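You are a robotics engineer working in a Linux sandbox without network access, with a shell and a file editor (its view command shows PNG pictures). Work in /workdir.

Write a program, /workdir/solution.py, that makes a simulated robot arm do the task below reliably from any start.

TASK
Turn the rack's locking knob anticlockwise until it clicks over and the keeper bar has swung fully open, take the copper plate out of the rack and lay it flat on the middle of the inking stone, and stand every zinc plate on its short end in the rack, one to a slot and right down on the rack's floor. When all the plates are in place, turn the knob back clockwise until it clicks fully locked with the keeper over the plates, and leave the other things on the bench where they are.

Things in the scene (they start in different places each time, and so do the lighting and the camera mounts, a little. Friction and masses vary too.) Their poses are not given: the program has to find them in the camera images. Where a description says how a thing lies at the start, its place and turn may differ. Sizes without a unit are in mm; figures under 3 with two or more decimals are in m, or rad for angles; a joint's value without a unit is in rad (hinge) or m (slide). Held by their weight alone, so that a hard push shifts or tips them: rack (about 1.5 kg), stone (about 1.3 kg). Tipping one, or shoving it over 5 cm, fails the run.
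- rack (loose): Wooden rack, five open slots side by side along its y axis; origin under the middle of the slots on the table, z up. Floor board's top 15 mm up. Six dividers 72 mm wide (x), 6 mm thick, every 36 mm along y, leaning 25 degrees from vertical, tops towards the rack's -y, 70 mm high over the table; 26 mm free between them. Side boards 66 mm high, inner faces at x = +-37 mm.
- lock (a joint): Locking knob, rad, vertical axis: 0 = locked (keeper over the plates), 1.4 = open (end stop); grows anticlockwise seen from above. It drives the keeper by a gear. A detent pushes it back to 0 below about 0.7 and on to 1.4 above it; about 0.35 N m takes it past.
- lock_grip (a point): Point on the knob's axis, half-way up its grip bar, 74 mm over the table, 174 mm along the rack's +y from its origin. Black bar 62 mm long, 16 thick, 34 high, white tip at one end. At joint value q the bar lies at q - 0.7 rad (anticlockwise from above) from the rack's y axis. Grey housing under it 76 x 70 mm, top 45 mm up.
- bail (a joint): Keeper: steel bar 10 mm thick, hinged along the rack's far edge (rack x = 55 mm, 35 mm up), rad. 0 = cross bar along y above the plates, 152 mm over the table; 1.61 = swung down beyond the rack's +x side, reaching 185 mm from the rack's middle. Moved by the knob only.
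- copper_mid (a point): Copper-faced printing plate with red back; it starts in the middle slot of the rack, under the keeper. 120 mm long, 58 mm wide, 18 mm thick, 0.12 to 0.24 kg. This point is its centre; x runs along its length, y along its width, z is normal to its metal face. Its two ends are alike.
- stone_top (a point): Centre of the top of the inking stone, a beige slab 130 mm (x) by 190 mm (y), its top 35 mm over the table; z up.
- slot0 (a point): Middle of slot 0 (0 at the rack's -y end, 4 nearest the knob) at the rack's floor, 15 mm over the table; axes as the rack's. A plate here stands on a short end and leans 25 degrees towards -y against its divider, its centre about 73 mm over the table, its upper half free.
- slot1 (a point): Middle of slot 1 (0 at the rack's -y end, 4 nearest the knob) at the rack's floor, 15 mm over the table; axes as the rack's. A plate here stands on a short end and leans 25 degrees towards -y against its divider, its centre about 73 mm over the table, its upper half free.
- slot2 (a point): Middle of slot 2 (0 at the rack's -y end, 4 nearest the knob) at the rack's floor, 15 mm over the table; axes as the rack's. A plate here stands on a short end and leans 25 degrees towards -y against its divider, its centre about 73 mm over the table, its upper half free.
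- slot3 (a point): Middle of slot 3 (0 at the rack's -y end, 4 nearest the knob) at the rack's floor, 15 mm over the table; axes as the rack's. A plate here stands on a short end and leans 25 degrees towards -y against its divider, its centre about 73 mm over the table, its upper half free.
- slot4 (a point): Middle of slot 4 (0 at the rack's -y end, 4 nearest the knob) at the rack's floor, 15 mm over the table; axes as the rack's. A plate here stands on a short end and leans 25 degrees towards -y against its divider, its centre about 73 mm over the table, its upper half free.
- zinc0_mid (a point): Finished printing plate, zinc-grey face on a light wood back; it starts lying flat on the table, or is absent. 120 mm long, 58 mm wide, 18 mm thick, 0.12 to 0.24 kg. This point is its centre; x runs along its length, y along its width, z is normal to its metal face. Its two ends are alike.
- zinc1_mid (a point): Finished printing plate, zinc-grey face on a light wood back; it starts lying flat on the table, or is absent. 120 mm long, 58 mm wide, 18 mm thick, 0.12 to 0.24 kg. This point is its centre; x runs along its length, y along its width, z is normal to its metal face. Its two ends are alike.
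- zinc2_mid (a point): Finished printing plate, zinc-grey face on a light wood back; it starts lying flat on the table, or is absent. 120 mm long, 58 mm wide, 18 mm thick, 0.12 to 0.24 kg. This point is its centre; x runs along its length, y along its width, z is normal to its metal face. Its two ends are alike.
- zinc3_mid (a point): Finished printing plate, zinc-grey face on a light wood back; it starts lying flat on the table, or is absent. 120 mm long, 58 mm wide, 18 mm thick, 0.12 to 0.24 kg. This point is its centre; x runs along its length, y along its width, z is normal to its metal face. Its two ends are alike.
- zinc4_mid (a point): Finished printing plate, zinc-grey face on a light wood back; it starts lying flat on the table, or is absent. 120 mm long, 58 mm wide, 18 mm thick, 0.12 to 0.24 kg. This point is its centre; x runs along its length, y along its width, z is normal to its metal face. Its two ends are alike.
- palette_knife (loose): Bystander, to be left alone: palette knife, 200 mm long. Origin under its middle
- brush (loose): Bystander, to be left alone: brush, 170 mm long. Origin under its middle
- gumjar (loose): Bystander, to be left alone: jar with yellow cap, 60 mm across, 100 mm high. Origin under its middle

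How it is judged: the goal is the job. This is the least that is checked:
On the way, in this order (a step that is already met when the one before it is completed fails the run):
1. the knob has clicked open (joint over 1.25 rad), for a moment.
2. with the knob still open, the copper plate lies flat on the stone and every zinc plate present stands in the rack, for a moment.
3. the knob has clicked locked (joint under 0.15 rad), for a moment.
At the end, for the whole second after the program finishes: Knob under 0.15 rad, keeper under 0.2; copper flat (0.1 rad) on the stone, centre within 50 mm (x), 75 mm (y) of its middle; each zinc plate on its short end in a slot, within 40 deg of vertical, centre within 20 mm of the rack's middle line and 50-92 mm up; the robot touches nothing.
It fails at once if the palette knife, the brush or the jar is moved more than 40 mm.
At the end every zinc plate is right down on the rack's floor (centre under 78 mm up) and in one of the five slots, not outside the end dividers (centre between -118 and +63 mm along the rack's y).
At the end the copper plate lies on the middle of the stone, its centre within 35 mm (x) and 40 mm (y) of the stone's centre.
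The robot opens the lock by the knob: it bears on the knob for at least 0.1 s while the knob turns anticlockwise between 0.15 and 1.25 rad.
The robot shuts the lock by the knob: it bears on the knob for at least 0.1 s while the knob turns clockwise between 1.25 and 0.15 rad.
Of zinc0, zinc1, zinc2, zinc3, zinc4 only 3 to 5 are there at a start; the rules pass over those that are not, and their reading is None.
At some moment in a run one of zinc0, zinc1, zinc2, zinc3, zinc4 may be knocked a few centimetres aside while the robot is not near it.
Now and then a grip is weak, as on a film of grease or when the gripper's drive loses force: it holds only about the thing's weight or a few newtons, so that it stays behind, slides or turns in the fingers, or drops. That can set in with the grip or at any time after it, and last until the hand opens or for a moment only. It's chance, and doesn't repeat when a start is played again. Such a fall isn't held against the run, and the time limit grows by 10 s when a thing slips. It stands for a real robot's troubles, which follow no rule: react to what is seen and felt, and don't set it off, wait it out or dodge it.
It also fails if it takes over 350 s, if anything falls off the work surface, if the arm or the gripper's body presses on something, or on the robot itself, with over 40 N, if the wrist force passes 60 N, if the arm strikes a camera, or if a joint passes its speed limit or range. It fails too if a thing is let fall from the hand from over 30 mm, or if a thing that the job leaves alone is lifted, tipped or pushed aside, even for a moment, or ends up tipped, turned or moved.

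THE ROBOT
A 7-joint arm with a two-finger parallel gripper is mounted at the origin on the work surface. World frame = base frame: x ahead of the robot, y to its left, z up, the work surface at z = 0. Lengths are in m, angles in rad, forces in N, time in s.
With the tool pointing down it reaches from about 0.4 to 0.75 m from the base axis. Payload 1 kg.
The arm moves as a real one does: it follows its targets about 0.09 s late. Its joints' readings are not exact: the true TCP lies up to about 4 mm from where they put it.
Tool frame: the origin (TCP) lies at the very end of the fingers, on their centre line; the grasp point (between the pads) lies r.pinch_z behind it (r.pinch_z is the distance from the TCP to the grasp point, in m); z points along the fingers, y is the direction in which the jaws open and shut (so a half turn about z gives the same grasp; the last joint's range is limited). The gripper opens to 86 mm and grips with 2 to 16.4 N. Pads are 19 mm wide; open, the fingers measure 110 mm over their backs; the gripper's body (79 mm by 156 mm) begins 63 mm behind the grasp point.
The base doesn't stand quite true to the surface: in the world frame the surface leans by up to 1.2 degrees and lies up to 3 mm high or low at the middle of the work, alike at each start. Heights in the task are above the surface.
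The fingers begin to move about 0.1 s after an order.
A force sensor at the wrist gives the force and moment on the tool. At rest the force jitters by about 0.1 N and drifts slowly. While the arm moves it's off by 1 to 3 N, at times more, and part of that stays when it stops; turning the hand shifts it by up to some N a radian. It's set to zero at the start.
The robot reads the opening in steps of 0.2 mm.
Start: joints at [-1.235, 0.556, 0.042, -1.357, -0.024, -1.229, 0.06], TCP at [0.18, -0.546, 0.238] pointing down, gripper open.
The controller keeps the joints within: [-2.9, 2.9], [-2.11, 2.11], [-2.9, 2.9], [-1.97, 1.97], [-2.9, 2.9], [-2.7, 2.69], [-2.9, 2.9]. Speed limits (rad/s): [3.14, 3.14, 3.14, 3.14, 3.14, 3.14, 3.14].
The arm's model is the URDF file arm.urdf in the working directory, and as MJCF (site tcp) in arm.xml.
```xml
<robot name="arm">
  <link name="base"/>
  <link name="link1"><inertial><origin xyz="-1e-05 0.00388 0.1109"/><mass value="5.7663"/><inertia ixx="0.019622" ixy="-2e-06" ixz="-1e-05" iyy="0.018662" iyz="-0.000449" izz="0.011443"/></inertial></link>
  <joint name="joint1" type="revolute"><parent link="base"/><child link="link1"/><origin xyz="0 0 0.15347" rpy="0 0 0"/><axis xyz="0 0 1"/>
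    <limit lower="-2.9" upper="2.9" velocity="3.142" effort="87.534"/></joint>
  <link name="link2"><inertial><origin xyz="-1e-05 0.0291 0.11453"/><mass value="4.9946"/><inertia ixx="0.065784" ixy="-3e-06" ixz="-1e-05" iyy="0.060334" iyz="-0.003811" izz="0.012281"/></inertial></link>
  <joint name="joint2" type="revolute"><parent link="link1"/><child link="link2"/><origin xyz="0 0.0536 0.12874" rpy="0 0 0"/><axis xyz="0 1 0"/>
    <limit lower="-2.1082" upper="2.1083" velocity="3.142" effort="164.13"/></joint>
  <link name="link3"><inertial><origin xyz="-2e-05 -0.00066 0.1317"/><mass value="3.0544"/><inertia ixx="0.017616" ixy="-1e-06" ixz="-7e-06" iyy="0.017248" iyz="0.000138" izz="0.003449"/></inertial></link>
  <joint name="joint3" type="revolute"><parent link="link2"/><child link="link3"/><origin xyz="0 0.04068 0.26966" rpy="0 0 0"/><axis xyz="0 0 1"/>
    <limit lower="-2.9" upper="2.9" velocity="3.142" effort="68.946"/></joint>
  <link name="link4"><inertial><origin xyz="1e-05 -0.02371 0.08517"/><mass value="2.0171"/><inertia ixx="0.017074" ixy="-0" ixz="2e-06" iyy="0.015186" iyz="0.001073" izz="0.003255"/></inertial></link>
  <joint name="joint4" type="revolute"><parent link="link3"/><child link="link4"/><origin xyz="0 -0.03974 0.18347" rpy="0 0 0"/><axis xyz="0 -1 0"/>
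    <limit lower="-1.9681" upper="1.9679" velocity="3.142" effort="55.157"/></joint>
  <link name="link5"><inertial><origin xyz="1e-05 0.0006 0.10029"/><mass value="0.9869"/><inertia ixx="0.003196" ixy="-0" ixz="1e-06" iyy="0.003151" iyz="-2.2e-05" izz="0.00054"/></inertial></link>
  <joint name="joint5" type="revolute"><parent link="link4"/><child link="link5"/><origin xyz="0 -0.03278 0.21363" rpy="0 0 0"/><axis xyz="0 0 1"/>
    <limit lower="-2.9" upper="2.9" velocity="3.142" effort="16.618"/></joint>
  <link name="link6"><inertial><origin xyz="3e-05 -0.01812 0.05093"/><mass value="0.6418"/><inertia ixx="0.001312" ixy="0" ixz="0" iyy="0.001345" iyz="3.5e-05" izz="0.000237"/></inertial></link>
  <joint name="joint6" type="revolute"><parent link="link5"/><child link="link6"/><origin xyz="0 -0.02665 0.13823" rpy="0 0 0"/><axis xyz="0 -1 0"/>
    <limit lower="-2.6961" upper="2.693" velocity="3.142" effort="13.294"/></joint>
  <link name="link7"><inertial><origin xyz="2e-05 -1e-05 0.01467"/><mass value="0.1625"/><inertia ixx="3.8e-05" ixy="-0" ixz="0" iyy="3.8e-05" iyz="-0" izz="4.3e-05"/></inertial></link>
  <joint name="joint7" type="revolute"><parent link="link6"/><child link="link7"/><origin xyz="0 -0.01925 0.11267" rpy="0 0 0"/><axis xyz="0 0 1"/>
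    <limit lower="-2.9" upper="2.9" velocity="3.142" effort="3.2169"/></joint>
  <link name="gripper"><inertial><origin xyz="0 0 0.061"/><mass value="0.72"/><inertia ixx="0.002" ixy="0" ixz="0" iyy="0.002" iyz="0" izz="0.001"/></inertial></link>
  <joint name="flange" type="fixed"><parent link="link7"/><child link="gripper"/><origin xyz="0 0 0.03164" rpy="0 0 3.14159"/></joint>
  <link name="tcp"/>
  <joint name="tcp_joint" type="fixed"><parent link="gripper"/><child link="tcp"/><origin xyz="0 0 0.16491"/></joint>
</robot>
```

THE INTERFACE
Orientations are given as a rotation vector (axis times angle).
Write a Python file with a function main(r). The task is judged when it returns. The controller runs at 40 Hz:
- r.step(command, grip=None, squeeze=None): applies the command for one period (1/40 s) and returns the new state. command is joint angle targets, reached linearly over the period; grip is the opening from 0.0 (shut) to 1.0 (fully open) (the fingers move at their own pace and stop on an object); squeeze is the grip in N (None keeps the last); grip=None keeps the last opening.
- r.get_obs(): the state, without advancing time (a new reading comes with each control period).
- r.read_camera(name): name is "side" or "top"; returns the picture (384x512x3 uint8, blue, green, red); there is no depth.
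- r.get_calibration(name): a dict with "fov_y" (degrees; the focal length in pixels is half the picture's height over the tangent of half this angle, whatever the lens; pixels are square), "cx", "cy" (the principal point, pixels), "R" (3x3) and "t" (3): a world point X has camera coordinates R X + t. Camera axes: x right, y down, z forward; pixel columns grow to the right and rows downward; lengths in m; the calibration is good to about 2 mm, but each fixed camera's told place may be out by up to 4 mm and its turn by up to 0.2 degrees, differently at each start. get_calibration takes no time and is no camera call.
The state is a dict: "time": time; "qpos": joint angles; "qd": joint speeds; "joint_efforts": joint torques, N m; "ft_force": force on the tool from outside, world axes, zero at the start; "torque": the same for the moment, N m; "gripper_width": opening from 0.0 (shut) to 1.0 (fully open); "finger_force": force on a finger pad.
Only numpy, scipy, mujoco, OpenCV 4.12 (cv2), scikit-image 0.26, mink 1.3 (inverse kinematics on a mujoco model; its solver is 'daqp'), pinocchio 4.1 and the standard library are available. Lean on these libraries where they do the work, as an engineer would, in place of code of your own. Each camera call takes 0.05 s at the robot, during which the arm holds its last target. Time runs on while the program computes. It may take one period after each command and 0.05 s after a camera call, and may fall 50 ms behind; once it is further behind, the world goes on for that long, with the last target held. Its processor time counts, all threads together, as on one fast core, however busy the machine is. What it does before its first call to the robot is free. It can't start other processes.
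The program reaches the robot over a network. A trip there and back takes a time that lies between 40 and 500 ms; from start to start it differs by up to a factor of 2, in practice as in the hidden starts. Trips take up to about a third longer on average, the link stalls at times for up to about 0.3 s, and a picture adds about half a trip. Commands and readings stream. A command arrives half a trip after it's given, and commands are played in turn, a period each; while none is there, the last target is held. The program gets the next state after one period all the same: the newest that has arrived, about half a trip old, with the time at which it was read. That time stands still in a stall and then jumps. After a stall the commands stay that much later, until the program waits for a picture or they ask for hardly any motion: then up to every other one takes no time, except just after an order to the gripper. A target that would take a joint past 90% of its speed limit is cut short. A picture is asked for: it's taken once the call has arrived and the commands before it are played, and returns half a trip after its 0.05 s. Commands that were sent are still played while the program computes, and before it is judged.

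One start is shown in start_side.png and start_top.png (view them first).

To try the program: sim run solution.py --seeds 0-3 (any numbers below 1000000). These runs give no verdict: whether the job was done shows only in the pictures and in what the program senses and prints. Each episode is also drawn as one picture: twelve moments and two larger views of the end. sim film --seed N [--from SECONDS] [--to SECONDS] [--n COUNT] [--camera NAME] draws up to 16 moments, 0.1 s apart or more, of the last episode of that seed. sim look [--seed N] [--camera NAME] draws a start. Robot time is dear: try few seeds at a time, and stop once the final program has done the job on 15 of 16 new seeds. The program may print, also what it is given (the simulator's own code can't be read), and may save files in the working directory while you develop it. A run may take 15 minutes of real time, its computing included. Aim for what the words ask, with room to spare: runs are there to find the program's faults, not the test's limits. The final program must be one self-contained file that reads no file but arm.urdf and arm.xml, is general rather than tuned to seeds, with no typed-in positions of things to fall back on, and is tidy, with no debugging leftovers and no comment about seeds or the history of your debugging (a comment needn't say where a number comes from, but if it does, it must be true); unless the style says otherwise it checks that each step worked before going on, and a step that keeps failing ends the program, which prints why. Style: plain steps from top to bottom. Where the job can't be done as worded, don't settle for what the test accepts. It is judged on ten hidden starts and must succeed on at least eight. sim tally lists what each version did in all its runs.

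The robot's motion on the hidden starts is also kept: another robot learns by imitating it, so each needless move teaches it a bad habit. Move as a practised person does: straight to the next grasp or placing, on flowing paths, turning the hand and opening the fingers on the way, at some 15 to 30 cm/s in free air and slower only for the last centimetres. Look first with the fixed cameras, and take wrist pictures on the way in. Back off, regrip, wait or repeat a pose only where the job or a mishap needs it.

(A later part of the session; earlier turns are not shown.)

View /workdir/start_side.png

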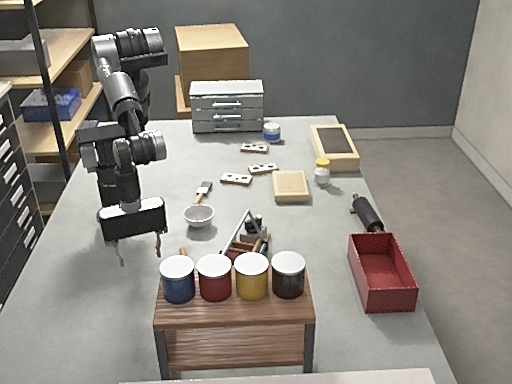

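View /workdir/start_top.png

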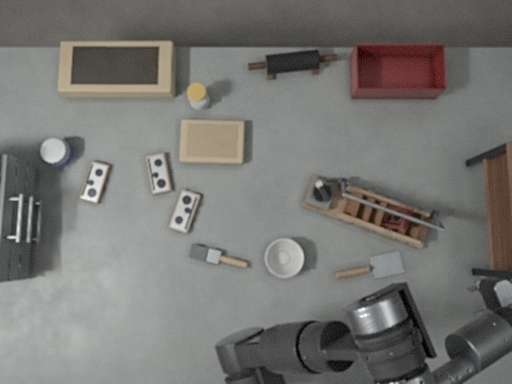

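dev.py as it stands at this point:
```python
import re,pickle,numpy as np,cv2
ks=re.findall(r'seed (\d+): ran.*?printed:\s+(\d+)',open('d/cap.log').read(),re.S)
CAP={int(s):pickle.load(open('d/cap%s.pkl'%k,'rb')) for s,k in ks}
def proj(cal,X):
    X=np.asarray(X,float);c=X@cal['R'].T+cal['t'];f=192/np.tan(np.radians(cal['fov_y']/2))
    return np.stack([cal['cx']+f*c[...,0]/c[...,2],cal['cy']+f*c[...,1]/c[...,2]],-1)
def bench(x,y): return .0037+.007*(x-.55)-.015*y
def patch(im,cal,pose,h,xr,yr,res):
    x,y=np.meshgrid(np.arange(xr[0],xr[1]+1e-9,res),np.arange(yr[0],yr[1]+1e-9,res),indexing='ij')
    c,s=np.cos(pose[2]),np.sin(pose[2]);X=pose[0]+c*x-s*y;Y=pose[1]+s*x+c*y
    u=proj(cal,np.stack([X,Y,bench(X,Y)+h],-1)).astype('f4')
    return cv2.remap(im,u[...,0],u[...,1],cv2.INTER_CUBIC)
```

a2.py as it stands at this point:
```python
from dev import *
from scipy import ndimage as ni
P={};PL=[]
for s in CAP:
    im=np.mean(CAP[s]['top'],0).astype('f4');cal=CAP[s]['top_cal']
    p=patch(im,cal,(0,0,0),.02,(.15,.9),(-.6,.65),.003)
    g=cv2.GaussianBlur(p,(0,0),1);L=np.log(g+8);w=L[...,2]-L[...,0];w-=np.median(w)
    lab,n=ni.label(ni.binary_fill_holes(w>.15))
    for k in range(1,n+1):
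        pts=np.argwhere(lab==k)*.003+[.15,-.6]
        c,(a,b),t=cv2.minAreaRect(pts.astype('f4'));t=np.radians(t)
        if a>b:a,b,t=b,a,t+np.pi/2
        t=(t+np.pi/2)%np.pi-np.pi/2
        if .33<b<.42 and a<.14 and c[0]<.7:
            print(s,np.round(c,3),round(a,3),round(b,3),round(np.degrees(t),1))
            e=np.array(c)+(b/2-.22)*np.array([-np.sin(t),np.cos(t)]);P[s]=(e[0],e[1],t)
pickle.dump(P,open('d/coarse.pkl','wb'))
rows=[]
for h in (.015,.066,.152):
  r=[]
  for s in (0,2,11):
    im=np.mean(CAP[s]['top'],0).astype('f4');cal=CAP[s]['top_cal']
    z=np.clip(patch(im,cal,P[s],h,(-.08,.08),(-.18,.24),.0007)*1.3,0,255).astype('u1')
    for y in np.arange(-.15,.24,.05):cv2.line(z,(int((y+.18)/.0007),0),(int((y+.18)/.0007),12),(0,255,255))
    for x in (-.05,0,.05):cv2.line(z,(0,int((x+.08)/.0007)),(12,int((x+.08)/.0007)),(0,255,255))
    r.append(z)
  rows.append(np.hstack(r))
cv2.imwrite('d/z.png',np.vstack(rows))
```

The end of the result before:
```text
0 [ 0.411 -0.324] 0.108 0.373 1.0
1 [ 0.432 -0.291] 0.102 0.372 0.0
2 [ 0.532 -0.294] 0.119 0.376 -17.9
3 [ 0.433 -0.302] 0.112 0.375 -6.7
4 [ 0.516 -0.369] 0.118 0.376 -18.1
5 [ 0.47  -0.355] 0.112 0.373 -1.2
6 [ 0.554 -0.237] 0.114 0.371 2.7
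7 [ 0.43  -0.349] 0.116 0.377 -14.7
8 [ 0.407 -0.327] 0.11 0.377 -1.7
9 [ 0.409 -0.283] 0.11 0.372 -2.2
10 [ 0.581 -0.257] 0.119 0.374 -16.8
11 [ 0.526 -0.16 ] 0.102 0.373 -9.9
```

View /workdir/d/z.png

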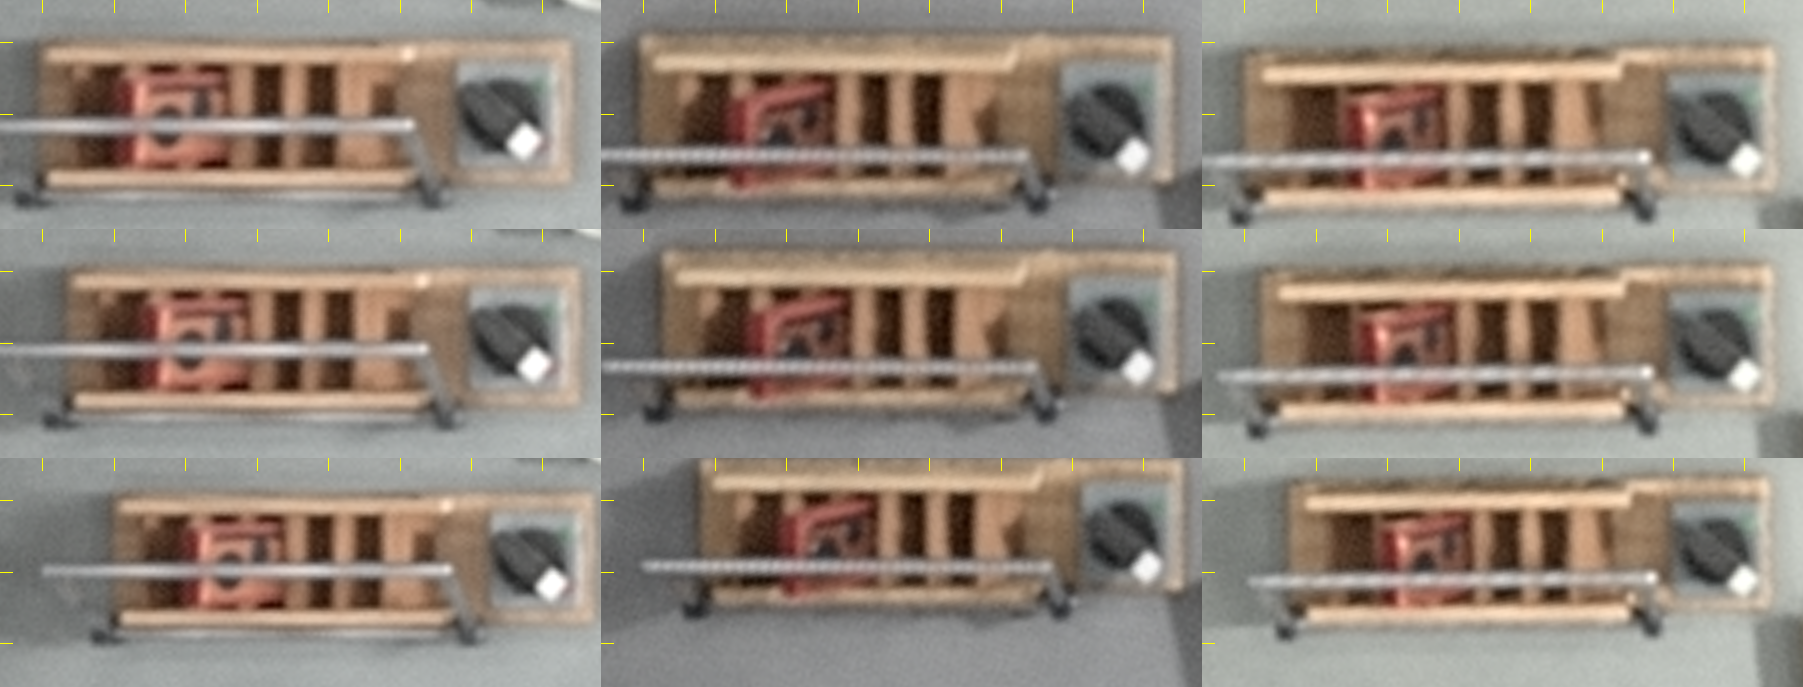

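```bash
cd /workdir; cat > a3.py <<'E'
from dev import *
from scipy import ndimage as ni, optimize as op
P=pickle.load(open('d/coarse.pkl','rb'))
def seg(a,b,n=20):return np.linspace(a,b,n)*1e-3
def W(pose,X):
    c,s=np.cos(pose[2]),np.sin(pose[2]);x=pose[0]+c*X[:,0]-s*X[:,1];y=pose[1]+s*X[:,0]+c*X[:,1]
    return np.stack([x,y,bench(x,y)+X[:,2]],-1)
def samp(I,cal,X):u=proj(cal,X);return ni.map_coordinates(I,[u[:,1],u[:,0]],order=3,prefilter=False)
F={};A={h:[] for h in(.015,.045,.066,.091)}
for s in CAP:
    im=np.mean(CAP[s]['top'],0).astype('f4');cal=CAP[s]['top_cal']
    L=np.log(im+8);w=L[...,2]-L[...,0];g=im.mean(2)/100
    def cost(p):
        p=np.array(P[s])+p*[1e-3,1e-3,5e-3];c=0
        S=lambda I,X:samp(I,cal,W(p,X)).mean()
        for x in(-42,42):c+=2*S(g,seg((x,-110,66),(x,100,66)))-S(g,seg((x-8,-110,66),(x-8,100,66)))-S(g,seg((x+8,-110,66),(x+8,100,66)))
        c+=2*S(g,seg((0,-110,152),(0,100,152)))-S(g,seg((-8,-110,152),(-8,100,152)))-S(g,seg((8,-110,152),(8,100,152)))
        c+=S(g,seg((15.5,192.4,91),(15.5,192.4,91),1))
        return -c
    r=op.minimize(cost,np.zeros(3),method='Nelder-Mead',options=dict(initial_simplex=np.vstack([np.zeros(3),np.eye(3)*4]),xatol=.02))
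    F[s]=np.array(P[s])+r.x*[1e-3,1e-3,5e-3];print(s,r.x.round(1),F[s].round(4))
    for h in A:A[h].append(patch(im,cal,F[s],h,(-.07,.07),(-.17,.24),.00025))
pickle.dump(F,open('d/fine.pkl','wb'))
R=[]
for h in (.015,.045,.066):
    z=np.clip(np.mean(A[h],0)*1.4,0,255).astype('u1')
    for y in range(-170,240,10):
        cv2.line(z,((y+170)*4,0),((y+170)*4,25 if y%50==0 else 10),(0,255,255))
    for x in range(-70,70,10):cv2.line(z,(0,(x+70)*4),(25 if x%50==0 else 10,(x+70)*4),(0,255,255))
    cv2.drawMarker(z,((174+170)*4,280),(0,0,255));R.append(z)
cv2.imwrite('d/z.png',np.vstack(R))
def edges(v,o):
    d=ni.gaussian_filter1d(v,2,order=1);i=[k for k in range(1,len(d)-1) if abs(d[k])>=abs(d[k-1]) and abs(d[k])>abs(d[k+1]) and abs(d[k])>.25*abs(d).max()]
    return [(k/4+o,round(float(d[k]/abs(d).max()),1)) for k in i]
for h in A:
    M=np.mean(A[h],0);w=np.log(M[...,2]+8)-np.log(M[...,0]+8);g=M.mean(2)
    print(h,'\n y warm',edges(w[150:200].mean(0),-170),'\n y lum',edges(g[150:200].mean(0),-170),'\n y board',edges(g[105:120].mean(0),-170),'\n x warm',edges(w[:,1270:1300].mean(1),-70),'\n x lum',edges(g[:,700:1000].mean(1),-70), '\n x lum knob',edges(g[:,1350:1380].mean(1),-70),'\n y lum knob',edges(g[265:285].mean(0),-170))
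E
python a3.py
```

View /workdir/d/z.png

```text
0 [-2.1  6.2  0.3] [ 0.4093 -0.3509  0.0193]
1 [4.6 3.5 1. ] [ 0.4366 -0.3215  0.0048]
2 [-3.   3.6 -0.6] [ 0.5187 -0.3208 -0.3157]
3 [-2.5  4.6 -0.3] [ 0.4267 -0.3293 -0.1179]
4 [-3.8  3.6 -0.9] [ 0.5018 -0.3955 -0.321 ]
5 [-1.3  7.6 -1.6] [ 0.4675 -0.3811 -0.0297]
6 [-4.8 10.6  0.8] [ 0.5508 -0.2609  0.0515]
7 [-3.8  4.  -0.2] [ 0.4185 -0.3753 -0.2569]
8 [-1.4  5.  -1.5] [ 0.4051 -0.3535 -0.0366]
9 [-0.5 11.3  0.1] [ 0.4067 -0.3059 -0.0382]
10 [-2.9  8.   0.8] [ 0.5681 -0.2808 -0.2893]
11 [5.9 5.6 2.1] [ 0.5263 -0.1874 -0.1615]
0.015 
 y warm [(-160.5, 0.9), (-122.75, 0.3), (-119.25, 0.3), (-116.75, 0.4), (-104.5, -0.3), (-98.75, -0.4), (-96.25, -0.4), (-86.5, 0.3), (-82.5, 0.3), (-61.75, -0.3), (-48.25, 0.3), (-43.75, 0.3), (-32.25, 0.3), (-26.75, -0.6), (-23.5, -0.7), (-5.75, 0.7), (4.0, 0.3), (8.75, -0.7), (13.5, -0.6), (29.25, 0.5), (34.5, 0.4), (38.0, 0.4), (48.25, -0.8), (92.5, -0.4), (134.25, -1.0), (202.5, 0.5), (205.0, 0.4), (217.5, -0.5), (219.75, -0.5)] 
 y lum [(-165.25, -0.3), (-157.5, 0.8), (-122.75, -0.5), (-119.5, -0.5), (-116.75, -0.5), (-98.5, 0.5), (-96.0, 0.6), (-86.25, -0.4), (-82.0, -0.5), (-61.5, 0.5), (-58.25, 0.4), (-47.5, -0.3), (-44.0, -0.4), (-39.0, -0.3), (-23.25, 0.9), (-8.75, -0.9), (-6.25, -1.0), (11.5, 0.8), (14.5, 1.0), (28.75, -0.9), (50.0, 1.0), (51.25, 1.0), (82.0, -0.3), (93.0, 0.4), (128.25, -0.5), (137.0, 0.6), (179.25, 0.3), (199.25, 0.5), (206.0, 0.3), (214.5, -0.8), (222.25, 0.3), (225.5, 0.3)] 
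 y board [(-168.0, -0.3), (-156.25, 1.0), (131.0, -0.3), (205.75, 0.5), (214.25, -0.8), (223.75, 0.3)] 
 x warm [(-53.75, 0.9), (-51.5, 0.8), (-48.0, 0.5), (-35.75, -1.0), (-33.75, -1.0), (39.25, 0.6), (53.5, -0.6)] 
 x lum [(-55.75, -0.3), (-43.5, 0.8), (-31.25, -1.0), (7.0, 0.4), (34.75, -0.4), (43.0, 1.0), (44.75, 1.0), (54.0, -0.5), (60.5, -0.5), (68.75, 0.3)] 
 x lum knob [(-56.5, -0.4), (-49.75, 0.6), (-41.0, -0.4), (-33.25, 0.3), (-19.5, -1.0), (-1.75, 0.3), (16.75, 0.4), (19.5, 0.6), (33.25, 0.3), (36.5, 0.3), (39.5, 0.3), (42.5, 0.4), (49.75, -0.5), (56.75, 0.4)] 
 y lum knob [(-156.5, 0.4), (-98.25, 0.3), (-92.0, 0.6), (-89.25, 0.5), (-86.5, 0.3), (-50.75, -0.3), (-48.0, -0.4), (-44.25, -0.3), (-21.0, 0.8), (-6.5, -0.8), (3.0, -0.3), (14.75, 0.9), (17.5, 0.8), (30.25, -0.8), (35.5, -0.6), (52.5, 1.0), (74.0, -0.3), (76.5, -0.3), (82.75, -0.3), (84.0, -0.3), (92.0, 0.4), (133.0, -0.3), (191.5, 0.7), (195.25, 0.8), (202.75, 0.4), (213.0, -0.4)]
0.045 
 y warm [(-151.75, 0.6), (-149.75, 0.6), (-143.5, 0.4), (-107.25, 0.6), (-89.0, -0.7), (-72.0, 0.4), (-67.25, 0.3), (-51.75, -0.3), (-35.75, 0.4), (-27.25, 0.3), (-23.5, 0.3), (-15.5, -0.9), (2.0, 1.0), (11.5, 0.4), (16.25, -0.8), (18.75, -1.0), (39.25, 0.8), (45.25, 0.3), (53.5, -0.9), (55.75, -0.9), (97.0, -0.3), (138.25, -0.8), (203.75, 0.3), (206.25, 0.3), (220.75, -0.3)] 
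 y lum [(-147.0, 0.4), (-108.25, -0.5), (-87.75, 0.6), (-72.0, -0.3), (-51.0, 0.3), (-36.25, -0.3), (-13.25, 0.9), (1.25, -1.0), (21.75, 1.0), (36.25, -0.9), (38.5, -0.8), (58.75, 1.0), (132.75, -0.3), (140.5, 0.5), (184.5, 0.3), (203.25, 0.4), (218.0, -0.4)] 
 y board [(-167.25, -0.3), (-164.5, -0.4), (-162.5, -0.4), (-157.75, -0.4), (-146.75, 1.0), (-145.0, 1.0), (-138.75, 0.9), (101.75, 0.4), (108.5, -0.9), (110.75, -1.0), (117.0, 0.3), (134.0, -0.4), (189.25, 0.3), (208.25, 0.9), (217.5, -1.0), (223.75, 0.4), (226.5, 0.3)] 
 x warm [(-57.0, 0.8), (-54.75, 0.8), (-52.0, 0.6), (-39.25, -0.9), (-37.25, -1.0), (33.5, 0.6), (36.0, 0.7), (49.25, -0.6)] 
 x lum [(-45.5, 0.6), (-33.75, -1.0), (4.75, 0.3), (28.75, -0.3), (39.25, 1.0), (50.0, -0.7)] 
 x lum knob [(-53.0, 0.3), (-23.75, -1.0), (27.25, 0.8), (39.0, 0.3), (45.0, -0.3), (52.25, 0.3)] 
 y lum knob [(-87.75, 0.3), (-80.0, 0.4), (-65.0, -0.3), (-62.75, -0.4), (-50.5, 0.3), (-48.5, 0.3), (-39.5, -0.4), (-36.75, -0.4), (-29.0, 0.3), (-13.5, 0.8), (0.5, -0.8), (21.75, 1.0), (36.75, -0.8), (38.75, -0.8), (57.5, 1.0), (80.25, -0.3), (82.75, -0.3), (86.0, -0.3), (89.25, -0.3), (97.25, 0.5), (137.25, -0.3), (197.5, 0.8), (217.25, -0.3)]
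0.066 
 y warm [(-146.75, 0.3), (-144.0, 0.4), (-141.5, 0.4), (-135.25, 0.3), (-100.5, 0.5), (-84.25, -0.6), (-65.0, 0.3), (-17.25, 0.4), (-10.25, -0.9), (7.5, 0.8), (17.0, 0.4), (24.25, -1.0), (44.0, 0.7), (53.0, 0.3), (58.75, -0.9), (139.25, -0.5), (141.5, -0.6)] 
 y lum [(-138.75, 0.3), (-101.25, -0.5), (-81.5, 0.5), (-17.75, -0.3), (-9.25, 0.9), (4.75, -0.8), (6.75, -0.9), (27.0, 1.0), (41.5, -0.9), (62.0, 1.0), (135.75, -0.3), (143.75, 0.3), (185.25, 0.3), (187.5, 0.3), (205.25, 0.4), (220.25, -0.3)] 
 y board [(-154.0, -0.3), (-131.75, 1.0), (104.25, 0.3), (111.5, -0.9), (134.5, -0.3), (137.0, -0.3), (139.25, -0.3), (208.75, 0.5), (219.75, -0.7), (226.0, 0.3), (228.25, 0.3)] 
 x warm [(-58.25, 0.8), (-41.25, -0.9), (-38.75, -1.0), (30.75, 0.7), (33.0, 0.7), (45.0, -0.6), (47.75, -0.6), (50.25, -0.4)] 
 x lum [(-47.5, 0.6), (-36.0, -1.0), (3.5, 0.4), (24.25, -0.3), (36.5, 1.0), (46.75, -0.7)] 
 x lum knob [(-26.75, -1.0), (-24.75, -1.0), (-15.0, 0.3), (10.5, -0.3), (14.0, -0.3), (23.75, 1.0), (35.75, 0.3)] 
 y lum knob [(-113.25, -0.3), (-81.25, 0.3), (-72.25, 0.4), (-57.75, -0.4), (-56.5, -0.4), (-44.0, 0.4), (-34.0, -0.5), (-24.0, 0.4), (-16.75, -0.3), (-8.25, 0.8), (6.25, -0.7), (26.75, 1.0), (42.25, -0.8), (62.5, 1.0), (85.5, -0.4), (101.25, 0.4), (140.0, -0.3), (145.75, -0.3), (148.25, -0.3), (188.25, -0.3), (199.25, 0.8), (202.5, 0.7), (219.75, -0.3)]
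0.091 
 y warm [(-136.75, 0.3), (-134.25, 0.4), (-132.0, 0.4), (-129.0, 0.3), (-95.0, 0.3), (-92.0, 0.4), (-77.25, -0.4), (-10.5, 0.6), (-5.0, -0.9), (14.25, 0.7), (23.5, 0.4), (28.5, -1.0), (48.0, 0.6), (58.25, 0.4), (64.75, -0.9), (143.5, -0.5), (145.75, -0.5)] 
 y lum [(-95.25, -0.4), (-92.75, -0.4), (-75.25, 0.4), (-73.0, 0.4), (-11.5, -0.3), (-2.5, 0.9), (11.75, -0.8), (31.25, 1.0), (47.0, -0.8), (67.25, 1.0), (194.0, 0.3), (197.25, 0.3), (205.75, 0.3), (208.25, 0.3), (222.5, -0.3)] 
 y board [(-147.0, -0.3), (-144.25, -0.3), (-128.0, 0.9), (-125.0, 1.0), (34.5, 0.3), (70.25, 0.3), (115.75, -0.8), (138.25, -0.3), (148.5, 0.3), (208.5, 0.4), (211.0, 0.4), (222.5, -0.7), (228.5, 0.4)] 
 x warm [(-65.25, 0.8), (-62.5, 0.9), (-59.75, 0.9), (-42.5, -1.0), (-40.0, -1.0), (-22.75, 0.3), (-20.5, 0.3), (25.0, 0.6), (27.5, 0.6), (42.5, -0.7)] 
 x lum [(-49.75, 0.6), (-39.0, -1.0), (3.0, 0.5), (15.0, -0.4), (32.25, 1.0), (43.0, -0.8)] 
 x lum knob [(-28.25, -0.9), (-17.0, 0.3), (7.25, -0.4), (9.5, -0.3), (18.75, 1.0), (21.25, 0.9), (30.75, 0.3)] 
 y lum knob [(-103.25, -0.3), (-65.0, 0.6), (-50.0, -0.4), (-46.0, -0.4), (-34.75, 0.5), (-26.25, -0.3), (-10.5, -0.3), (-3.0, 0.8), (11.25, -0.7), (14.0, -0.7), (32.0, 1.0), (47.75, -0.7), (53.25, -0.3), (67.5, 0.8), (88.75, -0.3), (91.25, -0.4), (106.75, 0.4), (146.0, -0.4), (153.0, -0.4), (163.0, 0.3), (202.25, 1.0), (205.5, 0.8), (222.5, -0.4)]
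```

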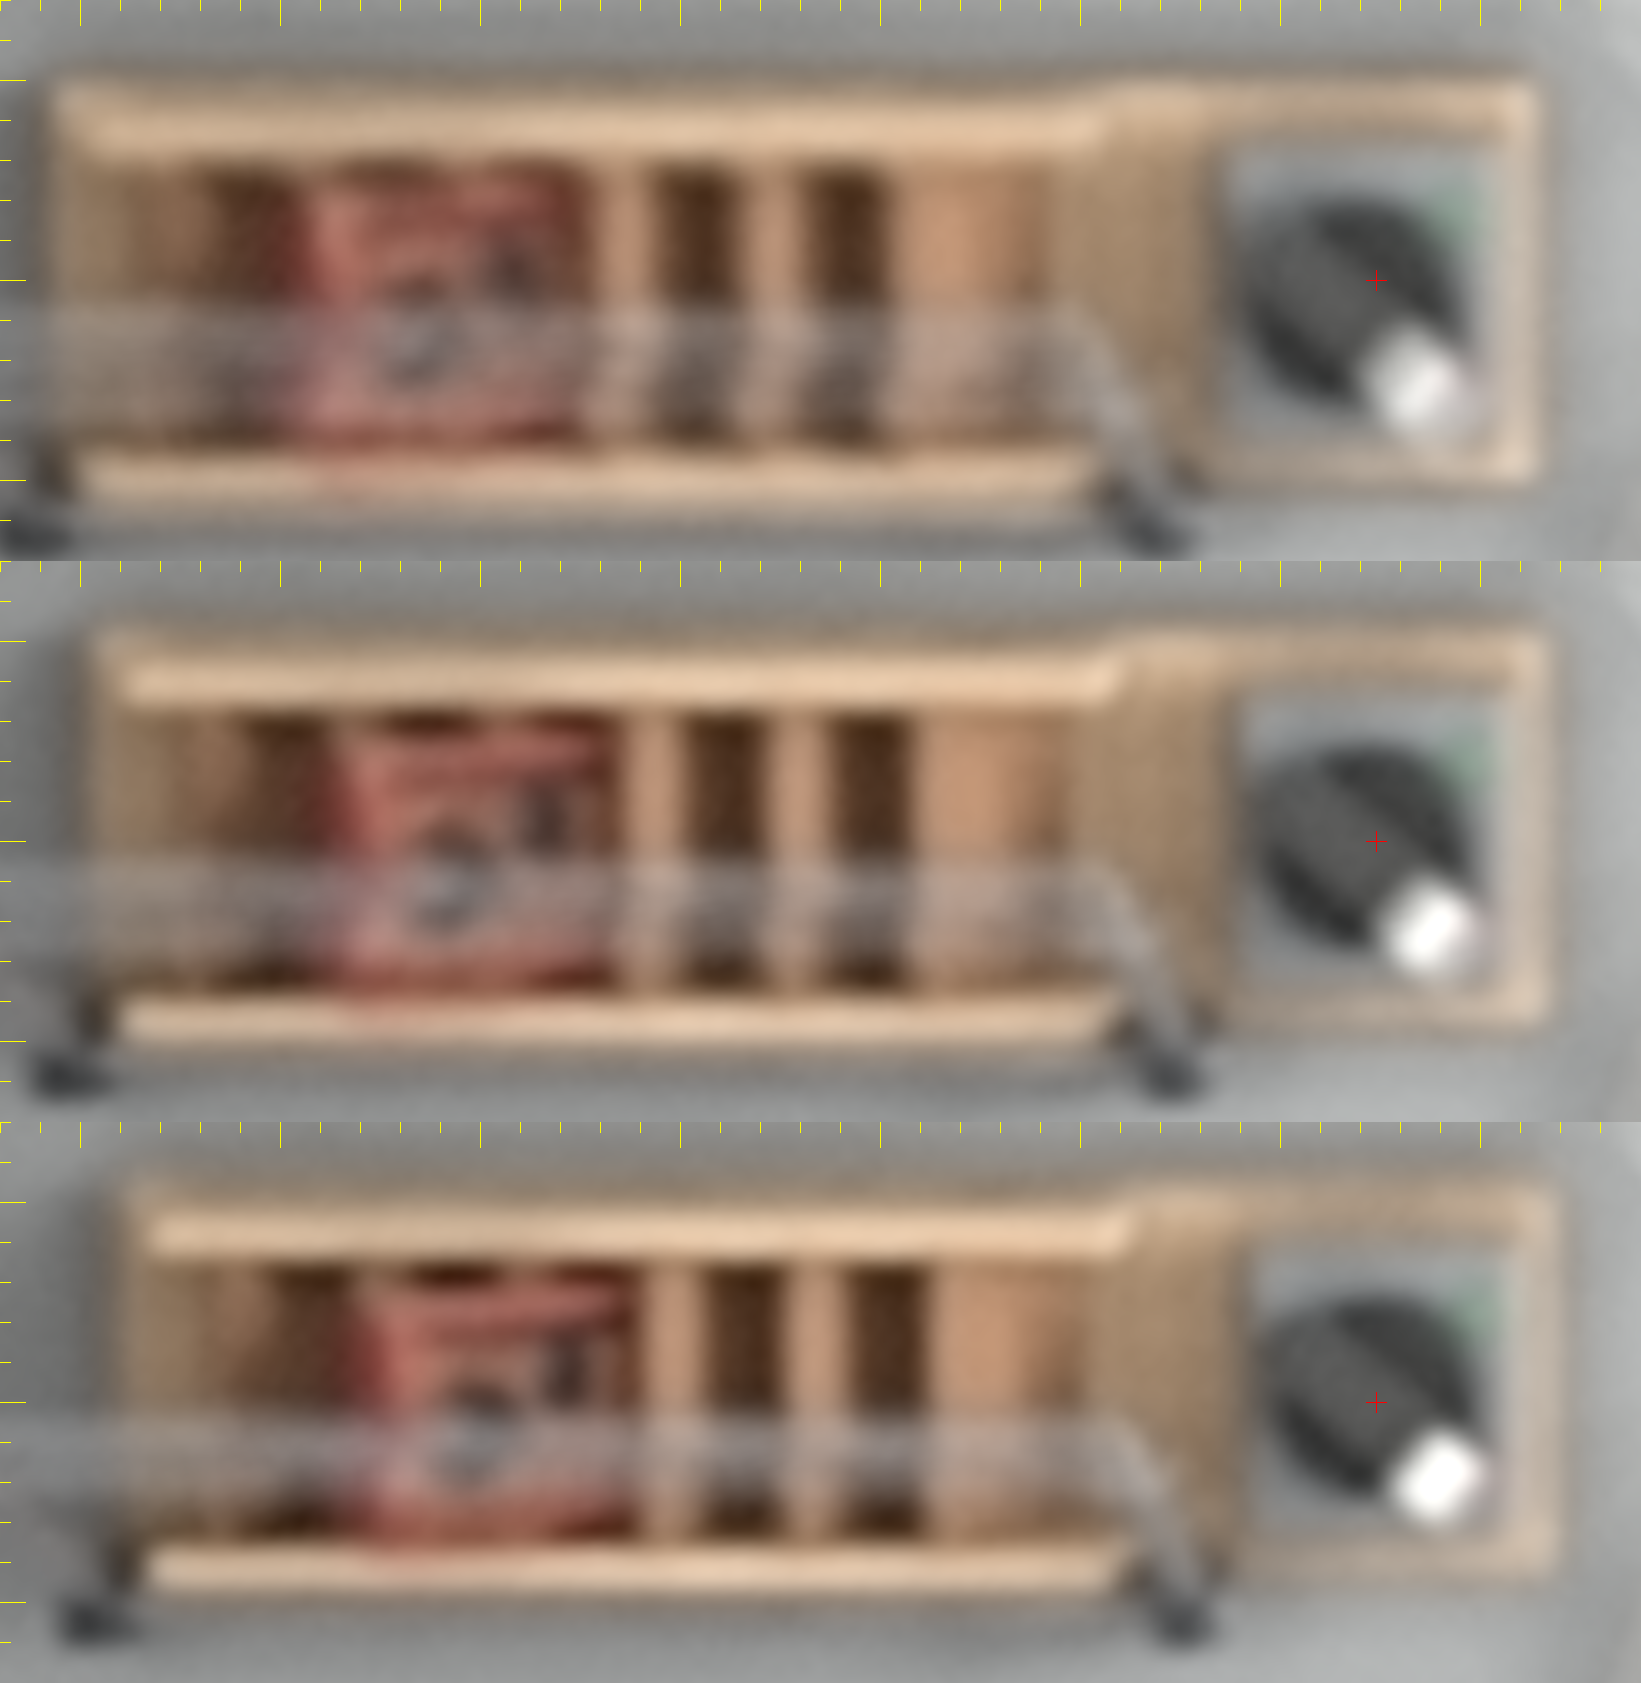

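```bash
cd /workdir; cat > a4.py <<'E'
from dev import *
from scipy import ndimage as ni, optimize as op
A=[];PL={}
for s in CAP:
    im=np.mean(CAP[s]['top'],0).astype('f4');cal=CAP[s]['top_cal'];PL[s]=[]
    p=patch(im,cal,(0,0,0),.015,(.15,.9),(-.6,.65),.002)
    g=cv2.GaussianBlur(p,(0,0),1.3);L=np.log(g+8);w=L[...,2]-L[...,0];w-=np.median(w)
    lab,n=ni.label(ni.binary_fill_holes(w>.06))
    for k in range(1,n+1):
        pts=np.argwhere(lab==k)*.002+[.15,-.6]
        c,(a,b),t=cv2.minAreaRect(pts.astype('f4'));t=np.radians(t)
        if a<b:a,b,t=b,a,t+np.pi/2
        if .11<a<.14 and .05<b<.08:
            z=patch(im,cal,(*c,t),.018,(-.075,.075),(-.045,.045),.00025)
            if z[150:450,240:270].mean()>z[150:450,90:120].mean():z=z[::-1,::-1]
            A.append(z);PL[s].append((*c,t))
    print(s,np.round(PL[s],2).tolist())
pickle.dump(PL,open('d/pl.pkl','wb'))
M=np.mean(A,0).astype('f4')
for it in range(2):
  B=[]
  for z in A:
    z=np.ascontiguousarray(z);_,Wm=cv2.findTransformECC(M.mean(2),z.mean(2),np.eye(2,3,dtype='f4'),cv2.MOTION_EUCLIDEAN);B.append(cv2.warpAffine(z,Wm,M.shape[1::-1],flags=cv2.WARP_INVERSE_MAP|1,borderMode=1))
  M=np.mean(B,0).astype('f4')
z=cv2.resize(np.clip(M*1.3,0,255).astype('u1'),None,fx=2,fy=2).transpose(1,0,2).copy()
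for x in range(-70,71,10):
  for y in range(-40,41,10):cv2.circle(z,((x+75)*8,(y+45)*8),2 if x*y else 4,(0,0,255),-1)
cv2.imwrite('d/z.png',z)
g=M.mean(2);lab,n=ni.label(g<75)
for k in range(1,n+1):print(np.argwhere(lab==k).mean(0)/4-[75,45],np.sqrt((lab==k).sum()/np.pi)/4)
print(g[300+60,::8].round(), g[::8,140].round())
E
python a4.py
```

View /workdir/d/z.png

```text
0 [[0.28, 0.33, 0.58], [0.49, 0.42, 1.66], [0.57, -0.07, 1.62]]
1 [[0.29, 0.36, 2.09], [0.47, 0.02, 2.94], [0.45, 0.27, 1.3]]
2 [[0.3, 0.34, 2.23], [0.46, 0.31, 0.93], [0.55, 0.15, 2.19]]
3 [[0.45, 0.4, 1.78], [0.49, -0.0, 1.87], [0.64, 0.29, 2.2]]
4 [[0.32, 0.3, 0.7], [0.45, 0.49, 2.02], [0.47, 0.12, 2.91], [0.59, 0.29, 0.39]]
5 [[0.32, 0.3, 2.53], [0.4, 0.13, 2.34], [0.49, 0.4, 1.92], [0.53, 0.15, 1.44], [0.62, 0.22, 2.03]]
6 [[0.32, 0.28, 0.44], [0.44, 0.15, 2.41], [0.45, 0.45, 0.89], [0.49, 0.28, 0.49], [0.64, 0.21, 0.49]]
7 [[0.38, 0.34, 2.98], [0.41, 0.11, 0.43], [0.56, -0.06, 2.78]]
8 [[0.42, 0.27, 2.9], [0.48, 0.09, 0.31], [0.5, -0.03, 0.31], [0.57, 0.23, 1.34]]
9 [[0.44, 0.23, 2.51], [0.47, 0.36, 2.71], [0.51, -0.02, 1.19], [0.67, 0.13, 3.14]]
10 [[0.37, 0.25, 0.05], [0.46, -0.01, 0.79], [0.63, 0.25, 0.67]]
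11 [[0.31, 0.35, 1.45], [0.4, 0.22, 1.3], [0.42, 0.02, 1.51], [0.53, 0.15, 3.14], [0.55, 0.35, 2.21]]
[-33.00816748  -3.96310552] 10.293561257574043
[-4.84579694  9.57560044] 6.037092178196722
[30.06148727 -6.08506944] 8.291859587312052
[119. 115. 112. 108. 101.  94.  95. 110. 136. 159. 172. 177. 178. 177.
 176. 175. 174. 172. 170. 169. 169. 170. 173. 176. 177. 177. 177. 178.
 179. 176. 163. 137. 114. 118. 145. 166. 165. 148. 124. 107. 104. 108.
 113. 117. 119. 122.] [125. 122. 118. 113. 106. 101. 107. 125. 147. 164. 173. 177. 176. 168.
 151. 124.  94.  73.  63.  62.  64.  64.  63.  62.  63.  72.  94. 123.
 151. 169. 176. 177. 176. 175. 174. 174. 174. 173. 173. 173. 173. 173.
 174. 175. 176. 171. 157. 129.  97.  72.  63.  63.  64.  65.  63.  63.
  72.  95. 127. 154. 169. 174. 174. 173. 172. 169. 162. 148. 128. 112.
 105. 108. 112. 116. 119. 122.]
```

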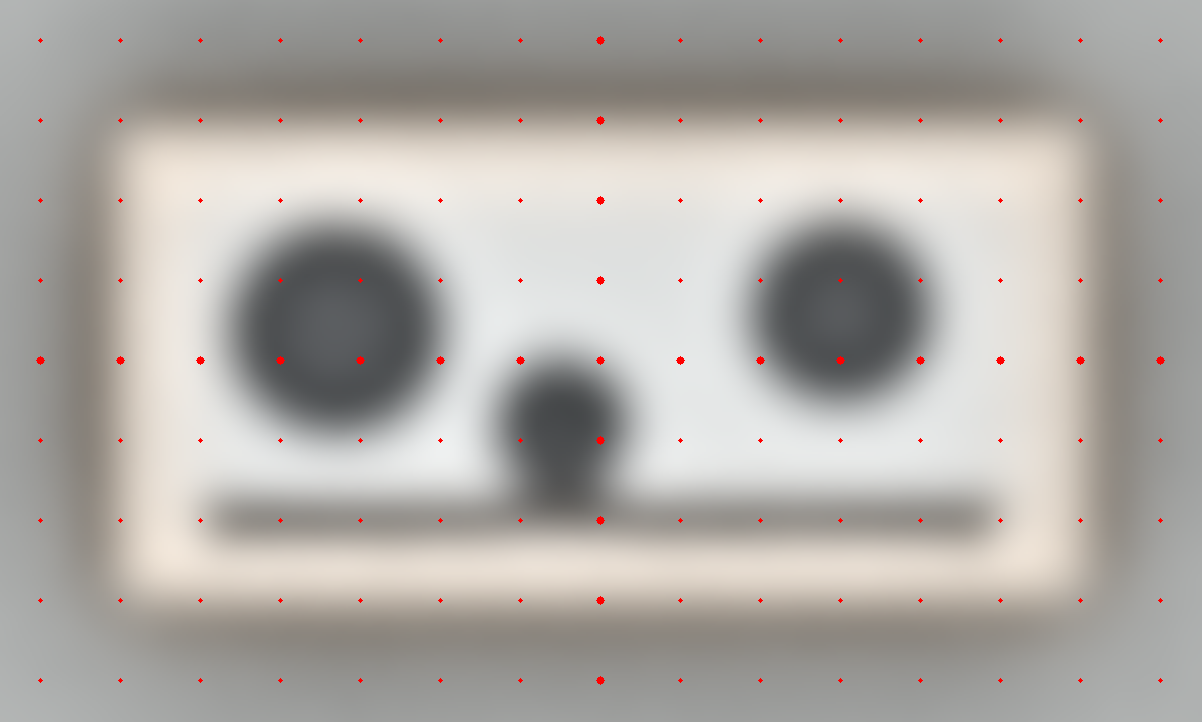

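```bash
cd /workdir; cat > a5.py <<'E'
import numpy as np,mujoco,mink,pickle,time
from scipy.spatial.transform import Rotation as Ro
m=mujoco.MjModel.from_xml_path('arm.xml');m.jnt_range[:]+=[.04,-.04];cfg=mink.Configuration(m)
task=mink.FrameTask('tcp','site',1.0,0.3,lm_damping=1e-2);post=mink.PostureTask(m,cost=np.array([0,0,.004,0,.002,0,0]))
post.set_target(np.zeros(7));lim=[mink.ConfigurationLimit(m)];N=[0]
def ik(p,R,q):
    cfg.update(q);task.set_target(mink.SE3.from_rotation_and_translation(mink.SO3.from_matrix(R),p))
    for i in range(30):
        v=mink.solve_ik(cfg,[task,post],1.,'daqp',1e-5,limits=lim);N[0]+=1;v*=min(1,.5/abs(v).max());cfg.integrate_inplace(v,1.)
        if abs(v).max()<2e-3:break
    e=task.compute_error(cfg)
    return cfg.q.copy(),np.linalg.norm(e[:3])+.3*np.linalg.norm(e[3:])
def hand(u,n,a,f):
    z=-(np.cos(a)*n+np.sin(a)*u);x=f*(np.cos(a)*u-np.sin(a)*n);return np.stack([x,np.cross(z,x),z],1)
def seed(p,R):
    b=np.arctan2(p[1],p[0]);yaw=np.arctan2(R[1,0],R[0,0]);return np.array([b,.6,0,-1.4,0,-1.1,np.clip((b-yaw+np.pi)%(2*np.pi)-np.pi,-2.8,2.8)])
F=pickle.load(open('d/fine.pkl','rb'));PL=pickle.load(open('d/pl.pkl','rb'));s25,c25=np.sin(.4363),np.cos(.4363)
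t0=time.time()
for s in F:
    x,y,t=F[s];Rz=Ro.from_euler('z',t).as_matrix();u=Rz@[0,-s25,c25];n=Rz@[0,c25,s25]
    out=[]
    for k in (0,2,4):
      o=''
      for a in np.radians([20,30,40,50,60,70]):
        R=hand(u,n,a,1);p=np.array([x,y,0])+Rz@[0,(k-2)*.036,.015]+u*.085+n*.005+R[:,2]*.0115
        q,e=ik(p,R,seed(p,R));q2,e2=ik(p+u*.08,R,q);o+='%4.0f/%+.1f'%(max(e,e2)*1e3,q[2])
      out.append(o)
    print(s,F[s].round(2),' |'.join(out))
    for x,y,t in PL[s]:
      out=[]
      for sg in(1,-1):
        u=sg*np.array([np.cos(t),np.sin(t),0]);n=np.array([0,0,1.]);o=''
        for a in np.radians([20,30,40,50,60]):
          R=hand(u,n,a,1);p=np.array([x,y,.016])+u*.022+R[:,2]*.0115;q,e=ik(p,R,seed(p,R));o+='%4.0f/%+.1f'%(e*1e3,q[6])
        out.append(o)
      print('     ',round(np.hypot(x,y),2),' |'.join(out))
print((time.time()-t0)/N[0],N)
E
python a5.py
```

```text
0 [ 0.41 -0.35  0.02]    0/-0.8   0/-0.5   0/-0.2   0/-0.1   0/-0.0   0/+0.0 |   0/-0.8   0/-0.6   0/-0.3   0/-0.1   0/-0.0   0/+0.0 |   0/-0.9   0/-0.7   0/-0.4   0/-0.1   0/-0.0   0/+0.0
      0.44    0/+0.2   0/+0.2   0/+0.2   0/+0.2   0/+0.2 | 110/-2.9 141/-2.9 167/-2.9 180/-2.9 171/-2.9
      0.64    0/-0.7   0/-0.7   0/-0.7  55/-0.7  66/-0.5 |   0/+1.8   0/+1.4   0/+1.1   0/+0.8   0/+0.6
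      0.58    0/-1.2   0/-1.0   0/-0.8   0/-0.6   0/-0.5 |   0/+1.0   0/+0.9   0/+0.8   0/+0.8   0/+0.8
1 [ 0.44 -0.32  0.  ]    0/-0.8   0/-0.5   0/-0.2   0/-0.1   0/-0.0   0/+0.0 |   0/-0.8   0/-0.5   0/-0.2   0/-0.1   0/-0.0   0/+0.0 |   0/-0.8   0/-0.6   0/-0.3   0/-0.1   0/-0.0   0/+0.0
      0.46    0/-0.7   0/-0.6   0/-0.5   0/-0.4   0/-0.4 |   0/+1.0   0/+0.7   0/+0.6   0/+0.4   0/+0.3
      0.47   92/-2.9 125/-2.9 154/-2.9 173/-2.9 176/-2.8 |   0/+0.2   0/+0.2   0/+0.2   0/+0.2   0/+0.2
      0.52    0/-0.5   0/-0.4   0/-0.4   0/-0.4   0/-0.4 |   0/+1.5   0/+0.9   0/+0.5   1/+0.4   1/+0.3
2 [ 0.52 -0.32 -0.32]    0/-0.2   0/-0.2   0/-0.1   0/-0.1   0/-0.0   0/+0.0 |   0/-0.2   0/-0.2   0/-0.1   0/-0.1   0/-0.0   0/+0.0 |   0/-0.2   0/-0.1   0/-0.1   0/-0.1   0/-0.0   0/+0.0
      0.45    0/-0.8   0/-0.6   0/-0.5   0/-0.4   0/-0.4 |   0/+1.0   0/+0.8   0/+0.6   0/+0.5   0/+0.4
      0.55    0/-0.2   0/-0.2   0/-0.2   0/-0.2  48/+0.0 |   0/+2.1   0/+1.0 106/+1.2 157/+0.8 280/+0.5
      0.57    0/-1.3   0/-1.0   0/-0.7   0/-0.5   0/-0.4 |   0/+0.9   0/+0.8   0/+0.7   0/+0.7   0/+0.7
3 [ 0.43 -0.33 -0.12]    0/-0.7   0/-0.4   0/-0.2   0/-0.1   0/-0.0   0/+0.0 |   0/-0.5   0/-0.3   0/-0.2   0/-0.1   0/-0.0   0/+0.0 |   0/-0.6   0/-0.4   0/-0.2   0/-0.1   0/-0.0   0/+0.0
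      0.6    0/-0.7   0/-0.7   0/-0.6   0/-0.6   0/-0.7 |   0/+1.6   0/+1.3   0/+1.0   0/+0.7   0/+0.6
      0.49    0/-1.2   0/-0.9   0/-0.6   0/-0.4   0/-0.2 |   0/+0.8   0/+0.7   0/+0.6   0/+0.6   0/+0.6
      0.71    0/-1.4   0/-1.2   0/-1.1   0/-0.9   0/-0.8 |   0/+1.1   0/+1.1   0/+1.1   0/+1.1  16/+1.2
4 [ 0.5  -0.4  -0.32]    0/-0.2   0/-0.2   0/-0.1   0/-0.1   0/-0.0   0/+0.0 |   0/-0.2   0/-0.2   0/-0.1   0/-0.1   0/-0.0   0/+0.0 |   0/-0.2   0/-0.2   0/-0.1   0/-0.1   0/-0.0   0/+0.0
      0.44    0/+0.1   0/+0.1   0/+0.1   0/+0.1   0/+0.1 | 139/-2.9 177/-2.9 211/-2.9 235/-2.9 230/-2.3
      0.66    0/-0.9   0/-0.8   0/-0.8   0/-0.9  68/-0.7 |   0/+1.6   0/+1.3   0/+1.1   0/+1.0   0/+0.8
      0.49   36/-2.9  62/-2.9  81/-2.9  92/-2.9 103/-2.3 |   0/+0.3   0/+0.3   0/+0.3   0/+0.3   0/+0.4
      0.66    0/+0.1  59/+0.2  68/+0.3 118/+0.4 201/+0.5 |   0/-2.9   0/-2.9   6/-2.9  53/-1.2  87/-1.4
5 [ 0.47 -0.38 -0.03]    0/-0.7   0/-0.3   0/-0.2   0/-0.1   0/-0.0   0/+0.0 |   0/-0.6   0/-0.3   0/-0.2   0/-0.1   0/-0.0   0/+0.0 |   0/-0.3   0/-0.3   0/-0.2   0/-0.1   0/-0.0   0/+0.0
      0.43    0/-1.6   0/-1.3   0/-1.0   0/-0.6   0/-0.3 |   0/+0.8   0/+0.7   0/+0.6   0/+0.5   0/+0.5
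      0.42    1/-2.7   1/-2.6   1/-2.3   0/-1.9   0/-1.4 |   0/+0.7   0/+0.6   0/+0.5   0/+0.5   0/+0.4
      0.63    0/-0.9   0/-0.8   0/-0.8   0/-0.8   0/-0.8 |   0/+1.5   0/+1.2   0/+1.0   0/+0.9   0/+0.8
      0.55    0/-0.8   0/-0.7   0/-0.6   0/-0.6   0/-0.6 |   0/+1.4   0/+1.1   0/+0.8   0/+0.6   0/+0.5
      0.66    0/-1.3   0/-1.1   0/-0.9   0/-0.8   0/-0.7 |   0/+1.1   0/+1.0   0/+1.0   0/+0.9   0/+0.9
6 [ 0.55 -0.26  0.05]    0/-0.3   0/-0.2   0/-0.1   0/-0.1   0/-0.0   0/+0.0 |   0/-0.3   0/-0.2   0/-0.2   0/-0.1   0/-0.0   0/+0.0 |   0/-0.2   0/-0.2   0/-0.2   0/-0.1   0/-0.0   0/+0.0
      0.42    0/+0.2   0/+0.2   0/+0.2   0/+0.2   0/+0.2 | 125/-2.9 156/-2.9 180/-2.9 192/-2.9 181/-2.9
      0.47    0/-2.1   0/-2.0   0/-1.8   0/-1.5   0/-1.1 |   0/+0.7   0/+0.6   0/+0.5   0/+0.5   0/+0.5
      0.64    0/-0.1   4/-0.1  56/+0.2 117/+0.3 171/+0.1 |   0/+2.9   0/+2.9   0/+0.8   1/+0.9 115/+1.4
      0.57    0/+0.1   0/+0.1   0/+0.1 105/+0.0  68/+0.4 |  27/-2.9  67/-2.9 104/-2.9 136/-2.9 162/-2.8
      0.67    0/-0.1  68/-0.0  79/+0.0 170/+0.1 172/+0.1 |   0/+2.9   0/+2.9  22/+2.0   0/+0.4   0/+0.6
7 [ 0.42 -0.38 -0.26]    0/-0.3   0/-0.3   0/-0.2   0/-0.1   0/-0.0   0/+0.0 |   0/-0.2   0/-0.3   0/-0.2   0/-0.1   0/-0.0   0/+0.0 |   0/-0.2   0/-0.2   0/-0.2   0/-0.1   0/-0.0   0/+0.0
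      0.51    0/-1.9   0/-1.9   0/-1.9   0/-1.7   0/-1.3 |   0/+0.6   0/+0.6   0/+0.5   0/+0.5   0/+0.6
      0.42    0/-0.1   0/-0.1   0/-0.1   0/-0.1   0/-0.1 | 179/+1.5 216/+1.4 250/+1.3 279/+1.1 291/+0.6
      0.56    7/-2.9  41/-2.9  72/-2.9  95/-2.9 120/-2.8 |   0/+0.2   0/+0.2   0/+0.2   5/+0.3  65/+0.5
8 [ 0.41 -0.35 -0.04]    0/-0.8   0/-0.5   0/-0.2   0/-0.1   0/-0.0   0/+0.0 |   0/-0.8   0/-0.6   0/-0.2   0/-0.1   0/-0.0   0/+0.0 |   0/-0.9   0/-0.7   0/-0.4   0/-0.1   0/-0.0   0/+0.0
      0.5    0/-2.3   0/-2.5   0/-2.6   0/-2.5   0/-2.1 |   0/+0.6   0/+0.5   0/+0.5   0/+0.5   0/+0.5
      0.49    0/-0.1   0/-0.0   0/-0.0   0/-0.1   0/-0.1 |   4/+1.6 141/+1.6 187/+1.6 271/+1.5 280/+1.2
      0.5    0/-0.2   0/-0.2   0/-0.2   0/-0.2   0/-0.2 |   1/+1.3 134/+1.1 170/+0.9 236/+0.9 248/+0.4
      0.61    0/-0.7   0/-0.6   0/-0.6   0/-0.7  19/-0.8 |   0/+1.7   0/+1.3   0/+1.0   0/+0.7   0/+0.5
9 [ 0.41 -0.31 -0.04]    0/-0.8   0/-0.6   0/-0.2   0/-0.1   0/-0.0   0/+0.0 |   0/-0.8   0/-0.6   0/-0.3   0/-0.1   0/-0.0   0/+0.0 |   0/-0.9   0/-0.7   0/-0.5   0/-0.2   0/-0.0   0/+0.0
      0.49    0/-1.5   0/-1.3   0/-1.1   0/-0.8   0/-0.4 |   0/+0.8   0/+0.7   0/+0.6   0/+0.6   0/+0.6
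      0.59    0/-1.5   0/-1.1   0/-0.8   0/-0.5   0/-0.3 |   0/+0.8   0/+0.8   0/+0.7   0/+0.7   0/+0.8
      0.51    0/-0.8   0/-0.7   0/-0.6   0/-0.5   0/-0.5 |   0/+1.3   0/+1.0   0/+0.8   0/+0.6   0/+0.5
      0.69    0/-2.7   0/-2.8   0/-2.9   0/-2.9   0/-2.8 |   6/+0.2  65/+0.4  93/+0.5 152/+0.5 228/+0.6
10 [ 0.57 -0.28 -0.29]    0/-0.2   0/-0.2   0/-0.1   0/-0.1   0/-0.0   0/+0.0 |   0/-0.2   0/-0.2   0/-0.1   0/-0.1   0/-0.0   0/+0.0 |   0/-0.2   0/-0.1   0/-0.1   0/-0.1   0/-0.0   0/+0.0
      0.45    0/+0.4   0/+0.3   0/+0.3   0/+0.3   0/+0.3 |  61/-2.9  83/-2.9  98/-2.9 103/-2.9  92/-2.9
      0.46    0/-0.5   0/-0.4   0/-0.4   0/-0.4   0/-0.4 |   1/+0.9  10/+0.6  97/+0.5 111/+0.4 135/+0.0
      0.68    0/-0.2  71/-0.1  84/-0.1 152/-0.1 199/-0.0 |   0/+2.7   0/+2.6   5/+1.7   0/+0.4   0/+0.2
11 [ 0.53 -0.19 -0.16]    0/-0.2   0/-0.2   0/-0.1   0/-0.1   0/-0.0   0/+0.0 |   0/-0.2   0/-0.2   0/-0.1   0/-0.1   0/-0.0   0/+0.0 |   0/-0.2   0/-0.1   0/-0.1   0/-0.1   0/-0.0   0/+0.0
      0.47    0/-0.3   0/-0.3   0/-0.3   0/-0.3   0/-0.3 |   1/+1.0 117/+0.9 141/+0.8 165/+0.6 173/+0.5
      0.46    0/-0.5   0/-0.4   0/-0.4   0/-0.3   0/-0.4 |   1/+0.9   9/+0.7  95/+0.5 121/+0.4  62/+0.3
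      0.42    0/-1.1   0/-0.7   0/-0.5   0/-0.4   0/-0.3 |   0/+0.7   0/+0.6   0/+0.6   0/+0.5   0/+0.4
      0.55   11/-2.9  45/-2.9  74/-2.9  96/-2.9 120/-2.8 |   0/+0.2   0/+0.2   0/+0.2   0/+0.3  51/+0.4
      0.66    0/-1.2   0/-1.1   0/-0.9   0/-0.8   0/-0.8 |   0/+1.2   0/+1.1   0/+1.0   0/+1.0   0/+0.9
0.00011233168543812238 [9606]
```

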